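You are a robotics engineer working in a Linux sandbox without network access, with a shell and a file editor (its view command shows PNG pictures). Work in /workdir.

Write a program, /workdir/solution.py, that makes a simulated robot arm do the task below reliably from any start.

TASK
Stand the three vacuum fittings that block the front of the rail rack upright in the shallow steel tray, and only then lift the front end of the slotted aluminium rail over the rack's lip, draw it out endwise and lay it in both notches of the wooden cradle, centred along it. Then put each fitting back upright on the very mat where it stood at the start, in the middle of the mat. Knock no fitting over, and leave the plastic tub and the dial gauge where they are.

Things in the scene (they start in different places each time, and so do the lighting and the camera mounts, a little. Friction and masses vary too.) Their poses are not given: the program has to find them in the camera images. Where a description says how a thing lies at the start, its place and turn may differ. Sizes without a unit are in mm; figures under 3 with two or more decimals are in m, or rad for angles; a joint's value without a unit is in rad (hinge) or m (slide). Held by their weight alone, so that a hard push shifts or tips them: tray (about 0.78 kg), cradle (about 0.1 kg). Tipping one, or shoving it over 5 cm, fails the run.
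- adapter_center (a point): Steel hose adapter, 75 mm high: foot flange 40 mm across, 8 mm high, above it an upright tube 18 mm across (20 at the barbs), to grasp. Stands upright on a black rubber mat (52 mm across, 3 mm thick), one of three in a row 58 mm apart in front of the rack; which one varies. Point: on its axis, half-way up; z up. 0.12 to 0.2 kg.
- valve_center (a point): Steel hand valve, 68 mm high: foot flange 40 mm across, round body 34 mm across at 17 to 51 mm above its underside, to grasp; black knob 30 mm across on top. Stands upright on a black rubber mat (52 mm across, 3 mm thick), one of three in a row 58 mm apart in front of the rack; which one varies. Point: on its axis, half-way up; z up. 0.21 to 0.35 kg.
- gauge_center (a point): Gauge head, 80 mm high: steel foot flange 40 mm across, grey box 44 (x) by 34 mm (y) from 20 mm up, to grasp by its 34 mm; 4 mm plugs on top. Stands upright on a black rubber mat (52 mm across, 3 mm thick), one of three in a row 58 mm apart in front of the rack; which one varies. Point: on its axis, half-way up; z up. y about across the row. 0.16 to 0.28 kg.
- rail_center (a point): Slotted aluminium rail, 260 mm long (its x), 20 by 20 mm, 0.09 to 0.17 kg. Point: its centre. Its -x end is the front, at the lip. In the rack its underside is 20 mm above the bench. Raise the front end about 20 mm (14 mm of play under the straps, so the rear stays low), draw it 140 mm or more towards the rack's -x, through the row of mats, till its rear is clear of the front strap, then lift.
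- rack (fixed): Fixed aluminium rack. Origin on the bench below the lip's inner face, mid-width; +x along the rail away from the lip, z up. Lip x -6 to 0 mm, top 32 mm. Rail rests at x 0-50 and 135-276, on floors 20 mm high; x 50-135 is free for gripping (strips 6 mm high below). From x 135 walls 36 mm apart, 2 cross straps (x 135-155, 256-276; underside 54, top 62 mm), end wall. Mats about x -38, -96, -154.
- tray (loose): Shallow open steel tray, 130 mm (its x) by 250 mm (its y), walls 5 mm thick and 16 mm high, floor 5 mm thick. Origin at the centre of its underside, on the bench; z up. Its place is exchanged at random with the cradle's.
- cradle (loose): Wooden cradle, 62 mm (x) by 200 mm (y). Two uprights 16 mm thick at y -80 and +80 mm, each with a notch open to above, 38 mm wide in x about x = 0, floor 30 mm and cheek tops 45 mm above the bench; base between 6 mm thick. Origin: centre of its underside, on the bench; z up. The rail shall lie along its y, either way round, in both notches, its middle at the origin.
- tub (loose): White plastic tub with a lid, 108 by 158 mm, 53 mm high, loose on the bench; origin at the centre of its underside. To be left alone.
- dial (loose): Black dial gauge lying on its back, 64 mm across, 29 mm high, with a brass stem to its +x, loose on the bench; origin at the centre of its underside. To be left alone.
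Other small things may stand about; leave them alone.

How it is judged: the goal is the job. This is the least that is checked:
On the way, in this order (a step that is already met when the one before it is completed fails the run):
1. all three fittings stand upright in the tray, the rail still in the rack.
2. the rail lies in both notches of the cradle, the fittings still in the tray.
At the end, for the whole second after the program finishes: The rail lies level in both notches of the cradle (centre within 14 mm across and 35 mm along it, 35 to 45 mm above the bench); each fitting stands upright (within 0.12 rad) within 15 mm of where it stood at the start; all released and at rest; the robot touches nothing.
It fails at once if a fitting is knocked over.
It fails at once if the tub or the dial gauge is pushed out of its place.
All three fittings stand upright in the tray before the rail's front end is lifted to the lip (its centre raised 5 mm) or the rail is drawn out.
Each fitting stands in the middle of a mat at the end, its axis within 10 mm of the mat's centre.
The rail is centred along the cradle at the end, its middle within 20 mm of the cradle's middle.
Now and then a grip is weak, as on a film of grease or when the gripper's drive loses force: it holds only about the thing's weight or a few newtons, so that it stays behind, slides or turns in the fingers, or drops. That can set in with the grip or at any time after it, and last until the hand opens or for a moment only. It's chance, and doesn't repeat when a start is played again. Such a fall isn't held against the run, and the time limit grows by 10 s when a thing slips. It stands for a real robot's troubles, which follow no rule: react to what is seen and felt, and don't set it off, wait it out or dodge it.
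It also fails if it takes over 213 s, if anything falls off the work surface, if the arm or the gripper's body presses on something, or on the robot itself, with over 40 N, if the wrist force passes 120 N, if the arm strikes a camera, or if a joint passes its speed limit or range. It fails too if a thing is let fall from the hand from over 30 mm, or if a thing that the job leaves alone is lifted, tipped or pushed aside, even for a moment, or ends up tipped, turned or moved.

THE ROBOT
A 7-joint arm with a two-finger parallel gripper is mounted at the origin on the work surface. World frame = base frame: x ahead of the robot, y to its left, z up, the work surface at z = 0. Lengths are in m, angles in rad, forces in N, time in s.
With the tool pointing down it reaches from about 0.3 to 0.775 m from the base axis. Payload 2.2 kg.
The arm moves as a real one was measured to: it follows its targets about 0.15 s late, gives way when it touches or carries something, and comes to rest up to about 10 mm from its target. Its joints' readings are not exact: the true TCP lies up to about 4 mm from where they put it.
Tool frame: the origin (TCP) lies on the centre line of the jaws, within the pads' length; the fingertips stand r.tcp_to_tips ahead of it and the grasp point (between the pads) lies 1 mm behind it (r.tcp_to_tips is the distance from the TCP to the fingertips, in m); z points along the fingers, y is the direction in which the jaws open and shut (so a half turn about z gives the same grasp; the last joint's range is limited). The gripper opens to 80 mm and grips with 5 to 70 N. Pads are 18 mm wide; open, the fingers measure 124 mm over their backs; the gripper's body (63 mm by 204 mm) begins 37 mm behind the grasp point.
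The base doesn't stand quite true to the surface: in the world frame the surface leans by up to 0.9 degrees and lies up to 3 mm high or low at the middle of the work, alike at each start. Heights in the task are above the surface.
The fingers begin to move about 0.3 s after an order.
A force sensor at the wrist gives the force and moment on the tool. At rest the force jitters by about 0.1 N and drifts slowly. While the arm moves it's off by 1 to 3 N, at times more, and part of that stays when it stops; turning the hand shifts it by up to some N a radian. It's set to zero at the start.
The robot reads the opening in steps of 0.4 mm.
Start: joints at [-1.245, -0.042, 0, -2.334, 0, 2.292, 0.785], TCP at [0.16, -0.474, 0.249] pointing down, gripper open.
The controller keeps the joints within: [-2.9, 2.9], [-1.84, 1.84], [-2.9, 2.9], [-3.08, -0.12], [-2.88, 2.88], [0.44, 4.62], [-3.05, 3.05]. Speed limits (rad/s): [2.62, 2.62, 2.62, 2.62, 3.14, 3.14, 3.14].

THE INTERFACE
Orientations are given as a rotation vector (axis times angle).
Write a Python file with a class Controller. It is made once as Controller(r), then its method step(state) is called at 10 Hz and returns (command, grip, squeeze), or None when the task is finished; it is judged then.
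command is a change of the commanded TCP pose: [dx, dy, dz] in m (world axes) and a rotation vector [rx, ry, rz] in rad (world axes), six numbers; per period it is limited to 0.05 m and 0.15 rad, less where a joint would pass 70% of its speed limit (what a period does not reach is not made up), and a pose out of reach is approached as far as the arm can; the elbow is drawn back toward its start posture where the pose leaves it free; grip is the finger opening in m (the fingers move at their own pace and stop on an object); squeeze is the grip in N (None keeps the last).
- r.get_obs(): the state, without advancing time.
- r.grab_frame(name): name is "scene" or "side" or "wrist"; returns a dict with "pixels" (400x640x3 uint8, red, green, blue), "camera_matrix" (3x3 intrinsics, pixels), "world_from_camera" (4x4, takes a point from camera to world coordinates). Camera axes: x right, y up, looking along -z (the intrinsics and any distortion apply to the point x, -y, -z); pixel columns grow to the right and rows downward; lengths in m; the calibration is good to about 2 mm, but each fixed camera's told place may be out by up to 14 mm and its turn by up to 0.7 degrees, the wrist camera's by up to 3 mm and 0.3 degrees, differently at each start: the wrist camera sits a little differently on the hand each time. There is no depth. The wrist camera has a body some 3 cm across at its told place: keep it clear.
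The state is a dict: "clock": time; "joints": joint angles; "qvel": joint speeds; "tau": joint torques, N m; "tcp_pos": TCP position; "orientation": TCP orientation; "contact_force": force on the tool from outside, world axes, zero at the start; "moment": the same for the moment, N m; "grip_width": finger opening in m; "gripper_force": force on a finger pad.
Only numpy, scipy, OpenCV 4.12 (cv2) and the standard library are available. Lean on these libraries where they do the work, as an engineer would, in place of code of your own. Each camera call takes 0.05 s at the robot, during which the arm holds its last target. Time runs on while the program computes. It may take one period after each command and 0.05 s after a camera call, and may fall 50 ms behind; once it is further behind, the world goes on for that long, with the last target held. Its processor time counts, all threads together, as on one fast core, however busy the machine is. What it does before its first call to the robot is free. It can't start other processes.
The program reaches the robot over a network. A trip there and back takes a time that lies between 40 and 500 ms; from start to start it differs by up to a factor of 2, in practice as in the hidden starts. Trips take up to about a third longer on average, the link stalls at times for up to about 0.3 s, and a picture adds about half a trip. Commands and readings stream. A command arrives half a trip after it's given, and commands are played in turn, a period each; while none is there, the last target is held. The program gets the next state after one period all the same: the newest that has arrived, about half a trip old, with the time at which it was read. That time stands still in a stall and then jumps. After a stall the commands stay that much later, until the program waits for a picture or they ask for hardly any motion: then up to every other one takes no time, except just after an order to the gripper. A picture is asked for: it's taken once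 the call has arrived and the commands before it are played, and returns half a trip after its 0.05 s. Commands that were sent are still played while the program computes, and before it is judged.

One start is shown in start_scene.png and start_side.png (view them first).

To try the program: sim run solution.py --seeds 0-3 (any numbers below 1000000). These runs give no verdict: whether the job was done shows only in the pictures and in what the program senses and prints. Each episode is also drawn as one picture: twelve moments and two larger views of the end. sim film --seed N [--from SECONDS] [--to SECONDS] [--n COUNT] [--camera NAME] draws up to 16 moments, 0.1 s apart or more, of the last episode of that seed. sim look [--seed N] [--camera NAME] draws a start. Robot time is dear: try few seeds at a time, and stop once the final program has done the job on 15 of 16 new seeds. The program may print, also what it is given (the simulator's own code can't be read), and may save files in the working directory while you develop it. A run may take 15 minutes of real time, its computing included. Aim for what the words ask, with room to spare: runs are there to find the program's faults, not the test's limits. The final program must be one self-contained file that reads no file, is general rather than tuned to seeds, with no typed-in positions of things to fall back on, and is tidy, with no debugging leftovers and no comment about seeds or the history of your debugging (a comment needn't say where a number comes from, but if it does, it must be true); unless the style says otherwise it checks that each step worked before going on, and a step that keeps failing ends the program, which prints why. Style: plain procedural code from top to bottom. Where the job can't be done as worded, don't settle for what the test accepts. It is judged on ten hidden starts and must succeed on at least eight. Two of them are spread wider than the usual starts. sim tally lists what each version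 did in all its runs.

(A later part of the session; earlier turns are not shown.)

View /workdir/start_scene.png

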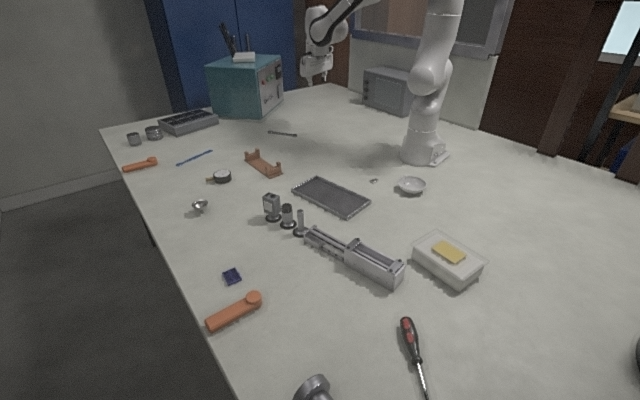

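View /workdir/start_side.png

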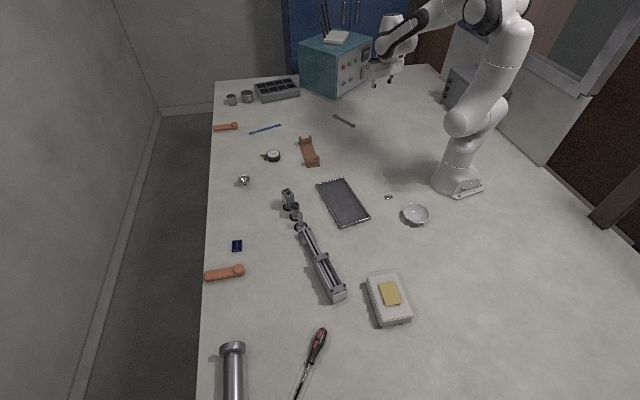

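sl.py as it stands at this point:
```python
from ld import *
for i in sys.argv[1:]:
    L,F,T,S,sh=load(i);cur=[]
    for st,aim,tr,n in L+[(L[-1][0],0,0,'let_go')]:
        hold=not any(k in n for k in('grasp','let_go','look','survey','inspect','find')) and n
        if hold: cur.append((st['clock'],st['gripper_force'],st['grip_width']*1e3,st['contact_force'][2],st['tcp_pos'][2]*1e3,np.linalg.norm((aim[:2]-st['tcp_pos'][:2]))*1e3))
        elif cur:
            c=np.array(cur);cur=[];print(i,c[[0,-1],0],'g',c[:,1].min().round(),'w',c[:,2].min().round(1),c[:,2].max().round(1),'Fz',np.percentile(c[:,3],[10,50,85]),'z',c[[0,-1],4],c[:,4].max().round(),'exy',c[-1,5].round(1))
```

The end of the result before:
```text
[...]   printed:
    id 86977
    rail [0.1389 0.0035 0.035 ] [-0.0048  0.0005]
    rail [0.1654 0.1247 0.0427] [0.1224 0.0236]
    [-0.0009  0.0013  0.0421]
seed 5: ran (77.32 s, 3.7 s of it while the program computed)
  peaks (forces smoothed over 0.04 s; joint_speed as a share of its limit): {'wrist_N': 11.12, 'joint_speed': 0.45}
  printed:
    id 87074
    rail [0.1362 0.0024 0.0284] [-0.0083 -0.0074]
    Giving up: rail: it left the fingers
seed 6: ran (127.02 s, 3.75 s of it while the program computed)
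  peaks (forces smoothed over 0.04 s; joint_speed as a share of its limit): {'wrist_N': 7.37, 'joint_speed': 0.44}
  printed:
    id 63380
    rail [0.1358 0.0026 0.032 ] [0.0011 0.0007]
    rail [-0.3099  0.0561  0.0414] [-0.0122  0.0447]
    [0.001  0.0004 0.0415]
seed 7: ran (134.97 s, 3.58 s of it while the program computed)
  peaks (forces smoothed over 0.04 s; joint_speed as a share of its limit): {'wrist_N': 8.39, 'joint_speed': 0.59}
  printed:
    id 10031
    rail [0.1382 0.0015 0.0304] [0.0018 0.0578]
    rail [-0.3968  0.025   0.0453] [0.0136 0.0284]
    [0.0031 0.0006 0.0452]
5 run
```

```bash
cd /workdir; python3 sl.py 22133 86977 87074 63380 10031; python3 ld.py 22133 fits | grep -v "^2[0-4]\|^1[0-9]\."; python3 ld.py 22133 ph 76 128; python3 ld.py 87074 log 72 80; python3 ld.py 22133 pics 26 130
```

View /workdir/m.png

```text
22133 [26.  31.2] g 49.0 w 33.6 33.6 Fz [-3.5 -2.7 -1.9] z [60.  65.2] 92.0 exy 5.1
22133 [38.2 44. ] g 49.0 w 17.0 17.0 Fz [-2.1 -1.6 -0.8] z [51.6 55.3] 84.0 exy 4.5
22133 [51.2 56.9] g 50.0 w 33.3 33.3 Fz [-2.9 -2.4 -1.6] z [37.9 43.1] 73.0 exy 1.4
22133 [68.  78.6] g 31.0 w 19.7 19.7 Fz [-1.8 -0.9 -0.2] z [32.5 56.4] 70.0 exy 3.8
22133 [89.7 90. ] g 9.0 w 0.4 0.4 Fz [17.5 19.3 19.9] z [83.8 83.7] 84.0 exy 3.3
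22133 [ 97.7 104.3] g 50.0 w 33.3 33.3 Fz [-3.3 -2.3 -1.3] z [37.4 35.9] 74.0 exy 0.2
22133 [112.6 118.8] g 50.0 w 17.0 17.0 Fz [-2.3 -1.7 -0.9] z [45.4 49.2] 83.0 exy 0.9
22133 [126.9 127.3] g 0.0 w 0.4 0.8 Fz [-0.3 -0.1  0.1] z [72.2 72.3] 72.0 exy 14.4
22133 [135.9 136.3] g 12.0 w 0.4 0.8 Fz [24.3 24.6 24.8] z [49.3 49.3] 49.0 exy 9.6
22133 [143.6 144. ] g 13.0 w 0.4 0.8 Fz [25.5 25.7 25.8] z [49.1 49.1] 49.0 exy 9.5
86977 [24.9 31.4] g 50.0 w 33.6 33.6 Fz [-3.1 -2.3 -1.5] z [54.9 53. ] 90.0 exy 2.0
86977 [39.3 46.1] g 49.0 w 17.0 17.0 Fz [-3.  -1.9 -0.8] z [49.6 47.6] 85.0 exy 1.5
86977 [53.4 58.7] g 50.0 w 33.3 33.3 Fz [-3.6 -2.8 -2. ] z [38.3 38.8] 67.0 exy 2.4
86977 [70.2 81.3] g 6.0 w 19.7 20.0 Fz [-1.6 -0.9 -0.3] z [31.3 42.2] 77.0 exy 2.4
86977 [90.7 95.3] g 50.0 w 33.3 33.3 Fz [-3.4 -2.7 -1.3] z [39.7 39.6] 67.0 exy 1.8
86977 [102.7 110.4] g 50.0 w 17.0 17.0 Fz [-2.9 -1.9 -1.4] z [53.1 55.1] 85.0 exy 5.0
86977 [118.  121.5] g 50.0 w 17.0 17.0 Fz [-2.4 -1.9 -1.2] z [50. 50.] 67.0 exy 1.6
86977 [128.8 135. ] g 50.0 w 33.6 33.6 Fz [-3.1 -2.2 -1.4] z [55.9 58. ] 91.0 exy 1.1
87074 [24.  31.9] g 49.0 w 34.0 34.0 Fz [-3.  -2.1 -1.2] z [58.6 57.5] 86.0 exy 0.8
87074 [40.6 47. ] g 48.0 w 17.4 17.4 Fz [-2.1 -1.2 -0.7] z [49.7 48. ] 85.0 exy 0.6
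87074 [55.4 60.7] g 50.0 w 33.3 33.3 Fz [-4.  -3.2 -2.5] z [38.5 38.6] 65.0 exy 1.7
87074 [72.2 75.7] g 5.0 w 19.7 20.0 Fz [-0.5 -0.2  0.3] z [34.  51.2] 51.0 exy 27.3
63380 [25.5 31.9] g 50.0 w 33.6 33.6 Fz [-2.9 -1.9 -1. ] z [56.7 65.7] 92.0 exy 1.1
63380 [39.1 46. ] g 49.0 w 17.0 17.0 Fz [-2.4 -1.9 -1.3] z [50.2 55.8] 85.0 exy 1.2
63380 [53.4 59. ] g 50.0 w 33.3 33.3 Fz [-3.7 -2.9 -2.2] z [38.2 43.6] 73.0 exy 1.4
63380 [68.9 78. ] g 50.0 w 19.7 19.7 Fz [-2.  -1.3 -0.5] z [34.2 38.6] 72.0 exy 0.7
63380 [87.4 92.9] g 50.0 w 33.3 33.3 Fz [-3.9 -3.4 -2.8] z [42.7 37.6] 74.0 exy 1.1
63380 [100.4 106. ] g 50.0 w 17.0 17.0 Fz [-2.4 -1.7 -1.1] z [53.7 48.1] 86.0 exy 0.9
63380 [113.1 122.9] g 50.0 w 33.6 33.6 Fz [-2.5 -1.8 -1.3] z [60.9 52.6] 122.0 exy 0.8
10031 [25.6 34.1] g 50.0 w 33.6 33.6 Fz [-2.7 -2.1 -1.3] z [56.5 64.7] 141.0 exy 0.9
10031 [41.5 48.5] g 49.0 w 17.0 17.0 Fz [-2.2 -1.3 -0.6] z [47.1 55.7] 86.0 exy 0.6
10031 [55.9 62.6] g 50.0 w 33.3 33.3 Fz [-3.4 -2.8 -2. ] z [38.  42.7] 76.0 exy 4.1
10031 [72.7 82.5] g 50.0 w 19.7 19.7 Fz [-2.  -1.3 -0.4] z [33.9 38.3] 71.0 exy 2.8
10031 [93.1 99.8] g 50.0 w 33.3 33.3 Fz [-3.6 -2.9 -2.5] z [42.2 38. ] 74.0 exy 2.1
10031 [107.1 114.7] g 50.0 w 17.0 17.0 Fz [-2.1 -1.5 -0.8] z [57.5 50.3] 87.0 exy 1.1
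10031 [122.1 130.7] g 50.0 w 33.6 33.6 Fz [-2.9 -2.2 -1.6] z [61.5 54. ] 144.0 exy 1.4
33.9 fit_fitting ['gauge'] None [ 410.4    1.8    4.2 1771.7    0. ] 0.45
46.6 fit_fitting ['adapter'] None [ 398.   147.1    5.7 1746.6    0. ] 0.41
59.5 fit_fitting ['valve'] None [ 408.2   75.9    5.  1738.4    0. ] 0.38
62.4 refine [] 304 [ 544.8  237.8   33.4 1652.3   32.1] 0.71
82.9 refine [] 304 [ 389.2 -389.4   27.1 1667.3  149.7] 0.83
93.4 fit_fitting ['valve'] None [ 419.    84.1    1.5 1743.1    0. ] 0.3
107.0 fit_fitting ['valve'] None [ 568.7  -53.7    1.5 1652.4    0. ] 0.37
121.5 fit_fitting ['adapter'] None [ 560.4   60.5    2.7 1647.3    0. ] 0.54
130.6 fit_fitting ['gauge'] None [ 410.    -9.1    2.1 1412.     0. ] 0.26
139.6 fit_fitting ['gauge'] None [ 401.5  -11.8    2.1 1338.5    0. ] 0.26
147.3 fit_fitting ['gauge'] None [ 391.7  -12.6    2.1 1323.4    0. ] 0.25
{'rack': array([ 556.5,  100.5,    0.2, 1648.8,  -10.5]), 'tray': array([ 420.4,   76.5,   -0. , 1743.4,  -10.4]), 'cradle': array([ 389.3, -387.6,   -4.9, 1670. ,  -10.5]), 'plane': array([-0.4, 10.5, -0.7]), 'rail': array([ 389. , -386.9,   26.7, 1667.3,  149.7]), 'fittings': {'adapter': array([ 560.4,   60.5,    2.7, 1647.3,    0. ]), 'gauge': array([ 391.7,  -12.6,    2.1, 1323.4,    0. ]), 'valve': array([ 568.7,  -53.7,    1.5, 1652.4,    0. ])}, 'homes': {'adapter': array([ 560.9,   61.8,    2.7, 1648.8,    0. ]), 'gauge': array([ 560. ,    3.3,    2.1, 1823.9,    0. ]), 'valve': array([ 568.9,  -53.8,    1.5, 1648.8,    0. ])}} [-0.5 -0.  -1.1]
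77.3 rail/move [ 409.9 -374.8   64.7] e [-17.3 -46.2   0.8   0.5  -8.4  -1.2] F [ 0.8 -1.2 -1.7] M [-90.  13.  -4.] w19.7 g50.0
77.6 rail/settle [ 393.6 -416.2   64.6] e [-1.  -4.8  1.   0.1 -8.1 -0.1] F [-1.2 -1.3 -1.4] M [-198.   73.    1.] w19.7 g50.0
77.8 rail/settle/wait [ 392.2 -422.2   63.3] e [ 0.5  1.2  2.3 -1.6 -8.6 -2.9] F [-0.7 -0.3 -0.9] M [-135.   65.    1.] w19.7 g50.0
78.6 rail/set_down [ 394.9 -418.    56.4] e [ -2.3  -3.  -12.4  -7.9  -4.3  -7.7] F [-0.9 -0.8  1. ] M [130.  58.  -4.] w19.7 g50.0
79.4 rail/let_go/work_fingers [ 394.6 -419.5   50.6] e [-0.3  1.2  3.1  3.5  4.5  2.9] F [-0.8 -0.5  0. ] M [-64.  72.   6.] w39.7 g0.0
81.1 rail/find_rail/look_down/move [ 392.2 -494.8  192.7] e [ 12.2 -44.7  26.5 156.    2.9   8.2] F [-2.3 -0.8  1. ] M [-299.   50.   19.] w49.9 g0.0
81.4 rail/find_rail/look_down/wait [ 398.4 -537.7  219.5] e [ 6.  -1.8 -0.3 32.7 -8.9  8.1] F [-0.1 -0.4  0.6] M [-523.   11.    7.] w49.9 g0.0
82.5 rail/find_rail/look_down/move [ 383.3 -497.9  214. ] e [-40.   67.9   5.2 -23.2 -26.   -4.4] F [ 0.5 -1.1 -0.7] M [-612.  -60.   -4.] w49.9 g0.0
82.8 rail/find_rail/look_down/wait [ 348.4 -438.   219.4] e [ -5.1   8.   -0.2 -18.6 -29.9  -3.7] F [-3.2  0.1  0.8] M [-405.   46.   25.] w49.9 g0.0
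85.1 fitting/grasp/move [392.5 -42.  146.1] e [ 15.7 118.  -21.1 -88.4 -30.5   5.2] F [ 0.9  0.  -0.3] M [-155.    6.    2.] w63.9 g0.0
85.4 fitting/grasp/wait [396.   24.  140.2] e [ 12.2  52.  -15.2 -35.1 -11.9   0.2] F [0.8 2.5 1.1] M [-35. -17.   7.] w63.9 g0.0
86.7 fitting/grasp/move [416.9  72.8  83.8] e [ -8.8   3.1 -39.8  -9.2   4.7   1.1] F [-4.  -2.8 22. ] M [-684. 1602.  102.] w63.9 g11.0
88.0 fitting/grasp/settle [419.4  74.9  83.6] e [-11.3   1.  -39.6  28.3  29.3  -9.2] F [-4.8 -9.1 73.2] M [-2623.  3353.   269.] w63.9 g36.8
88.2 fitting/grasp/settle/wait [419.2  74.4  83.6] e [-11.1   1.5 -39.6  16.8  29.2   1.5] F [-2.  -8.2 72.3] M [-2306.  2645.   326.] w63.9 g36.6
89.5 fitting/grasp/work_fingers [415.9  74.6  83.8] e [ 3.3 -0.4 -0.2 -4.4 22.5 -8.2] F [-3.3 -1.  16.5] M [-184.  796.   14.] w3.0 g8.3
90.0 fitting/wait [415.9  74.6  83.7] e [ 3.3 -0.4 -0.1 -1.7 22.9 -9.9] F [-4.7 -1.  20. ] M [-187. 1005.   12.] w0.4 g10.0
91.7 fitting/let_go/work_fingers [419.2  74.6  85.6] e [-3.3  0.  -1.9 -2.3 39.6 -2.1] F [-1.4 -2.4 22.2] M [-585.  846.   40.] w60.9 g10.6
93.0 fitting/look_down/move [413.7  63.6 124.1] e [  5.2  -5.9  35.1 189.7  24.1  14.9] F [-0.2 -0.8 -1. ] M [-237.   27.   -3.] w63.9 g0.0
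93.3 fitting/look_down/wait [415.1  53.9 144.8] e [ 3.8  3.8 14.4 32.4 -4.3  9. ] F [-0.4 -0.4 -0.4] M [-470.  -20.   11.] w63.9 g0.0
94.4 fitting/grasp/move [411.   68.7 137.7] e [   8.    15.5  -12.7 -213.8  -45.7   -4.6] F [-0.1 -2.3  0.9] M [-411.  -14.    6.] w63.9 g0.0
94.6 fitting/grasp/wait [408.9  82.5 121. ] e [ 10.2   1.6   4.  -67.  -28.9  -7.9] F [-1.1  1.  -0.3] M [-89.  30.   7.] w63.9 g0.0
96.1 fitting/grasp/move [422.   83.5  60.9] e [ -3.    0.6 -20.3  -2.7  -3.   10.2] F [-0.2 -0.1 -0.3] M [-42.  66.   6.] w63.9 g0.0
96.3 fitting/grasp/settle [421.7  83.9  48.3] e [-2.6  0.2 -7.8 -3.4 -5.7  4.1] F [-1.1 -1.4  0.4] M [-43.  60.   5.] w63.9 g0.0
96.5 fitting/grasp/settle/wait [421.8  84.8  37.6] e [-2.7 -0.7  2.9 -4.1 -3.8 -2.1] F [-1.  -0.4  4.5] M [-60. 244.  39.] w63.9 g0.0
97.6 fitting/grasp/work_fingers [421.9  85.1  37.4] e [ 0.8  0.2  0.3  2.3  0.5 -2.8] F [-1.1 -1.2 16.4] M [-70. 346.  22.] w33.3 g50.0
98.6 fitting/move [418.8  84.6  37.8] e [ 0.3 -0.4 30.2 -1.2 -2.9 -7.2] F [-0.4 -0.3 -2.2] M [-38.  49.   4.] w33.3 g50.0
99.8 fitting/settle [419.2  84.2  61.9] e [-0.2 -0.1  6.1 -1.7  3.  -0.7] F [-0.3 -0.8 -2. ] M [-40.  59.   8.] w33.3 g50.0
100.0 fitting/settle/wait [420.   84.5  67.3] e [-0.9 -0.4  0.7 -1.1  2.5 -1.2] F [-0.6 -0.3 -2.3] M [-30.  65.   9.] w33.3 g50.0
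102.4 fitting/move [523.5 -59.8  72.8] e [45.4  6.  -4.8  3.9  7.3 -2.2] F [-2.2 -0.6 -2.3] M [-78. 132.   6.] w33.3 g50.0
102.7 fitting/settle [564.4 -54.1  71.4] e [  4.5   0.4  -3.5   0.2   6.8 -15. ] F [ 0.4 -0.5 -1.2] M [-10. -53.   7.] w33.3 g50.0
102.9 fitting/settle/wait [573.2 -53.6  64.5] e [ -4.3  -0.2   3.4  -1.2  -3.7 -13.6] F [-0.6 -0.7 -2.8] M [-46.  25.   4.] w33.3 g50.0
104.3 fitting/set_down [569.  -53.6  35.9] e [-0.1 -0.2 -0.3  1.6 -0.8 -3.8] F [-0.7 -1.2 -2.2] M [-29.  64.   6.] w33.3 g50.0
105.1 fitting/let_go/work_fingers [568.4 -53.5  33.4] e [ 0.5 -0.1  1.1 -1.1  1.5  0.5] F [ 1.5 -0.8 10.3] M [ -67. -276.   -6.] w53.7 g0.0
106.6 fitting/look_down/move [564.8 -61.  119.9] e [  5.4  -9.8  39.3 248.9   9.4   8. ] F [-1.7 -0.1 -0.7] M [-89.  48.   4.] w63.9 g0.0
106.9 fitting/look_down/wait [565.9 -78.9 144.5] e [ 4.4  8.2 14.7 45.7 -9.7 11.8] F [-0.5 -2.3  1.1] M [-512.   -6.    3.] w63.9 g0.0
108.5 fitting/grasp/move [428.4 111.5 114. ] e [-30.4  35.7  11.  -70.4 -41.1  11.6] F [-1.3 -1.6 -1.1] M [-123.   16.    5.] w48.0 g0.0
108.6 fitting/grasp/wait [404.8 138.  110.3] e [ -6.8   9.2  14.7 -27.2 -27.9  -0.6] F [-1.2  1.3  0.7] M [ 46. 106.   8.] w48.0 g0.0
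109.9 fitting/grasp/move [398.  142.5  84.2] e [  0.    4.7 -28.5  -2.5   4.9   4.5] F [-1.  -0.4  0.2] M [-49.  73.   2.] w48.0 g0.0
111.1 fitting/grasp/settle [402.3 150.4  52.3] e [-4.3 -3.2  3.4  4.2 -1.1 -7.9] F [-0.8 -0.7  0.4] M [-31.  63.  -5.] w48.0 g0.0
111.3 fitting/grasp/settle/wait [401.7 149.3  51.8] e [-3.7 -2.1  3.9  6.7 -2.  -3.2] F [ 0.1 -0.4 -0. ] M [-29.  55.   1.] w48.0 g0.0
112.5 fitting/grasp/work_fingers [394.7 148.   45.4] e [  6.4   0.5   6.    4.  -10.7  -2.5] F [-1.5 -1.   7.4] M [-147.  241.   11.] w17.0 g50.0
113.5 fitting/move [395.8 147.8  46.6] e [ 2.2 -0.6 32.4  6.3 -8.3  1.7] F [-1.5 -0.5 -2.4] M [-40. 103.   5.] w17.0 g50.0
114.7 fitting/settle [398.2 146.2  72.6] e [-0.2  1.   6.3  1.2  0.3 -0.5] F [-1.1 -0.3 -1.4] M [-33.  57.   5.] w17.0 g50.0
114.8 fitting/settle/wait [398.6 146.4  75.7] e [-0.6  0.8  3.2  0.9 -0.1 -0. ] F [-0.4 -0.6 -1.8] M [-34.  62.   3.] w17.0 g50.0
116.8 fitting/move [508.2  57.   80.3] e [52.7  4.8 -1.3  3.9  4.5 -2. ] F [-1.3 -1.  -2.5] M [-102.  100.   -2.] w17.0 g50.0
117.2 fitting/settle [554.1  62.8  78.5] e [ 6.8 -1.   0.4  4.5  2.8 -1.2] F [-0.5 -0.3 -1.6] M [ -8. -51.  15.] w17.0 g50.0
117.3 fitting/settle/wait [561.3  63.7  73.9] e [-0.4 -1.9  5.   5.6 -5.6 -0.8] F [-0.3 -0.6 -1.9] M [-10.  20.   4.] w17.0 g50.0
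118.8 fitting/set_down [560.   61.9  49.2] e [ 0.9 -0.1 -2.6 -1.7 -3.1  1.9] F [-0.4  0.1 -1.9] M [-35.  62.   2.] w17.0 g50.0
119.7 fitting/let_go/work_fingers [559.7  61.8  41.8] e [ 0.7 -0.1  5.7 -1.1  3.2 -0.7] F [-1.3 -1.7 10.5] M [-162.  172.   18.] w39.3 g0.0
121.1 fitting/look_down/move [556.   61.  121.5] e [  5.6 -16.5  37.7 302.2  18.7   1.7] F [-1.4  0.6 -0.4] M [-46. 116.   7.] w48.0 g0.0
121.4 fitting/look_down/wait [557.2  40.7 134.9] e [  4.5   3.9  24.3 113.7  -0.2  15.2] F [-0.1 -1.  -0.1] M [-385.   29.    5.] w48.0 g0.0
122.8 fitting/grasp/move [459.2  18.9 114.7] e [ -48.8  -17.    10.3 -120.7  -51.6   46.5] F [-0.2  0.   2.7] M [-249.   10.   16.] w63.9 g0.0
123.0 fitting/grasp/wait [417.2   7.8 108.2] e [ -6.8  -6.   16.8 -31.5 -34.   17.4] F [ 0.2  0.2 -0.5] M [-119.  144.   10.] w63.9 g0.0
124.2 fitting/grasp/move [415.   -0.5  95.4] e [ -4.6   2.3 -35.2   0.2  15.8   9.2] F [-2.3 -2.3 25.6] M [-659. 1577.   79.] w63.9 g12.5
125.4 fitting/grasp/settle [426.6  -1.9  93.8] e [-16.3   3.7 -33.6   4.4  33.7 -11.1] F [  6.3 -10.   73.7] M [-2711.  1232.   377.] w63.9 g36.6
125.6 fitting/grasp/settle/wait [426.8  -1.3  93.8] e [-16.4   3.1 -33.6   4.4  34.3 -12.5] F [  6.6 -10.2  74.5] M [-2767.  1216.   381.] w63.9 g37.1
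126.8 fitting/grasp/work_fingers [412.1   2.   72. ] e [14.7 -2.8 21.9 -8.8 13.3 -6.2] F [-0.3 -0.1 -0.1] M [-26.  93.   4.] w4.9 g0.0
127.3 fitting/wait [412.7   2.   72.3] e [14.2 -2.8 21.6 -8.8 14.4 -6.2] F [-0.5 -0.5 -0.2] M [-38.  89.   4.] w0.4 g0.0
72.0 rail/grasp/work_fingers [589.5 198.3  34. ] e [0.7 2.5 1.1 2.6 0.5 3.6] F [-0.1 -2.  -0.1] M [-212.  110.   88.] w19.7 g49.9
72.2 rail/grasp/work_fingers [589.5 198.3  34. ] e [0.7 2.5 1.1 2.5 0.4 3.8] F [-0.1 -2.1 -0.1] M [-191.  103.  101.] w19.7 g49.9
72.2 rail/move [589.5 198.3  34. ] e [0.7 2.5 1.5 0.3 0.5 4.3] F [ 0.2 -1.7  0.6] M [-152.   37.   89.] w20.0 g5.2
72.6 rail/move [589.5 198.3  34. ] e [ 0.5  2.5  2.6 -6.2  1.   5.3] F [-0.1 -2.1  0.3] M [-162.   82.  105.] w20.0 g4.6
72.7 rail/move [589.5 198.3  34. ] e [  0.3   2.5   4.2 -14.1   1.8   5.2] F [ 0.1 -2.1  0.3] M [-164.   80.  104.] w20.0 g4.6
72.8 rail/move [589.6 198.4  34. ] e [  0.    2.5   5.6 -21.    3.2   4.5] F [-0.5 -2.3 -0.4] M [-187.  131.   85.] w20.0 g4.6
72.9 rail/move [590.3 199.1  34.7] e [ -0.9   1.8   6.5 -25.6   6.6   1.8] F [-0.2 -2.4 -0.6] M [-203.  103.   81.] w20.0 g4.6
73.0 rail/move [590.9 200.2  35.6] e [ -1.7   0.8   7.1 -29.8   7.7  -1.5] F [-0.8 -2.1 -0. ] M [-183.   91.   73.] w20.0 g4.6
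73.1 rail/move [591.4 201.7  37.4] e [ -2.5  -0.8   6.8 -32.    7.3  -6. ] F [-0.1 -1.9 -0.2] M [-163.   72.   61.] w20.0 g4.6
73.2 rail/move [591.6 202.6  39.1] e [ -2.8  -1.6   6.6 -34.9   6.4  -8. ] F [ 0.6 -2.2 -0.6] M [-147.   33.   55.] w20.0 g4.6
73.3 rail/move [591.5 203.2  40.8] e [ -2.9  -2.2   6.1 -36.5   5.1  -8. ] F [ 0.4 -1.5 -0.4] M [-133.   -3.   63.] w20.0 g4.6
73.4 rail/move [591.2 203.6  42.7] e [ -2.6  -2.6   4.6 -33.3   2.6  -6.5] F [ 0.6 -1.8 -0.5] M [-119.   -1.   69.] w20.0 g4.6
73.5 rail/settle [590.8 203.7  43.8] e [ -2.2  -2.7   3.5 -29.6   0.5  -4.8] F [ 0.6 -1.5 -0.2] M [-111.    2.   70.] w20.0 g4.6
73.6 rail/settle [590.  203.8  45.4] e [ -1.4  -2.8   1.8 -23.5  -2.5  -1.4] F [-0.5 -1.7 -0.5] M [-82.   5.  66.] w20.0 g4.6
73.7 rail/settle [589.6 203.7  46.3] e [ -1.   -2.7   0.9 -19.2  -3.8   0.7] F [ 0.2 -1.3  0.1] M [-50.   6.  70.] w20.0 g4.6
73.8 rail/settle [589.4 203.4  46.5] e [ -0.8  -2.4   0.8 -16.4  -4.1   2.3] F [ 0.2 -0.9  0.2] M [10. 43. 67.] w20.0 g4.6
73.9 rail/settle/wait [589.5 203.1  46.5] e [ -0.9  -2.1   0.8 -15.   -3.8   3.2] F [-0.5 -1.6  0.2] M [13. 60. 75.] w20.0 g4.6
74.0 rail/settle/wait [589.6 202.6  46.5] e [ -1.   -1.5   0.8 -13.7  -3.5   3.8] F [-0.3 -1.2 -0.4] M [10. 54. 66.] w20.0 g4.6
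74.1 rail/move [589.8 202.   46.5] e [ -1.4  -2.6   0.8 -12.5  -3.2   4. ] F [-0.1 -1.4 -0.5] M [-2. 52. 73.] w20.0 g4.6
74.5 rail/move [590.  201.3  46.5] e [-2.2 -7.1  1.1 -9.5 -2.2  3.5] F [-0.  -1.3 -0.3] M [-2. 38. 69.] w20.0 g4.6
74.6 rail/move [590.  201.3  46.5] e [ -2.9 -13.9   1.5  -9.5  -2.2   3.5] F [ 0.2 -1.3  0.2] M [10. 31. 69.] w20.0 g4.6
74.6 rail/move [590.  201.3  46.5] e [ -3.7 -20.7   1.8  -9.5  -2.2   3.5] F [ 0.2 -1.3  0.2] M [10. 31. 69.] w20.0 g4.6
74.8 rail/move [586.6 195.7  43.7] e [ -1.  -22.    5.   -6.5  -2.3   8.5] F [ 0.4 -1.1 -0.4] M [38. 20. 59.] w20.0 g4.6
74.9 rail/move [585. 191.  43.] e [ -0.1 -24.1   6.   -5.5  -1.2  11.8] F [ 0.5 -1.9 -0.3] M [-25.  54.  53.] w20.0 g4.6
75.0 rail/move [584.5 187.5  43.7] e [ -0.4 -27.4   5.7  -5.2   0.1  12.4] F [ 0.9 -0.6  0.4] M [89. 15. 69.] w20.0 g4.6
75.1 rail/move [583.8 182.2  44.3] e [ -0.5 -28.9   5.5  -3.9  -0.1  12.6] F [-0.5 -0.3  1.1] M [ 85. 109.  67.] w20.0 g4.6
75.2 rail/move [582.9 174.1  44.9] e [ -0.4 -27.6   5.2  -2.5  -1.   12.7] F [ 0.6 -0.9 -0.3] M [ 63. 146.  64.] w20.0 g4.6
75.3 rail/move [582.5 166.6  46. ] e [ -0.7 -27.    4.5  -2.   -0.9  11.9] F [-0.2 -1.1 -0.5] M [ 58. 136.  64.] w20.0 g4.6
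75.4 rail/move [582.2 159.7  47.4] e [ -1.1 -26.9   3.4  -1.7  -0.7  10.2] F [-0.4 -1.4 -0.8] M [ 59. 123.  62.] w20.0 g4.6
75.5 rail/move [582.  153.6  48.8] e [ -1.6 -27.6   2.4  -1.5  -0.6   8.4] F [-0.7 -0.6 -0.5] M [ 63. 126.  59.] w20.0 g4.6
75.6 rail/move [581.7 147.5  49.9] e [ -2.1 -28.3   1.6  -1.2  -0.4   6.5] F [-0.3 -0.2  0. ] M [ 66. 115.  62.] w19.7 g4.6
75.7 rail/move [581.4 139.5  51.2] e [ -2.5 -27.2   0.7  -0.8  -0.    3.9] F [ 0.1 -0.6  0. ] M [ 65. 104.  62.] w19.7 g4.6
75.8  [581.1 133.2  52.3] e [ -2.3 -20.9  -0.4  -0.6   0.5   2. ] F [-0.1 -0.7  1. ] M [-23. 153.  67.] w10.6 g0.8
```

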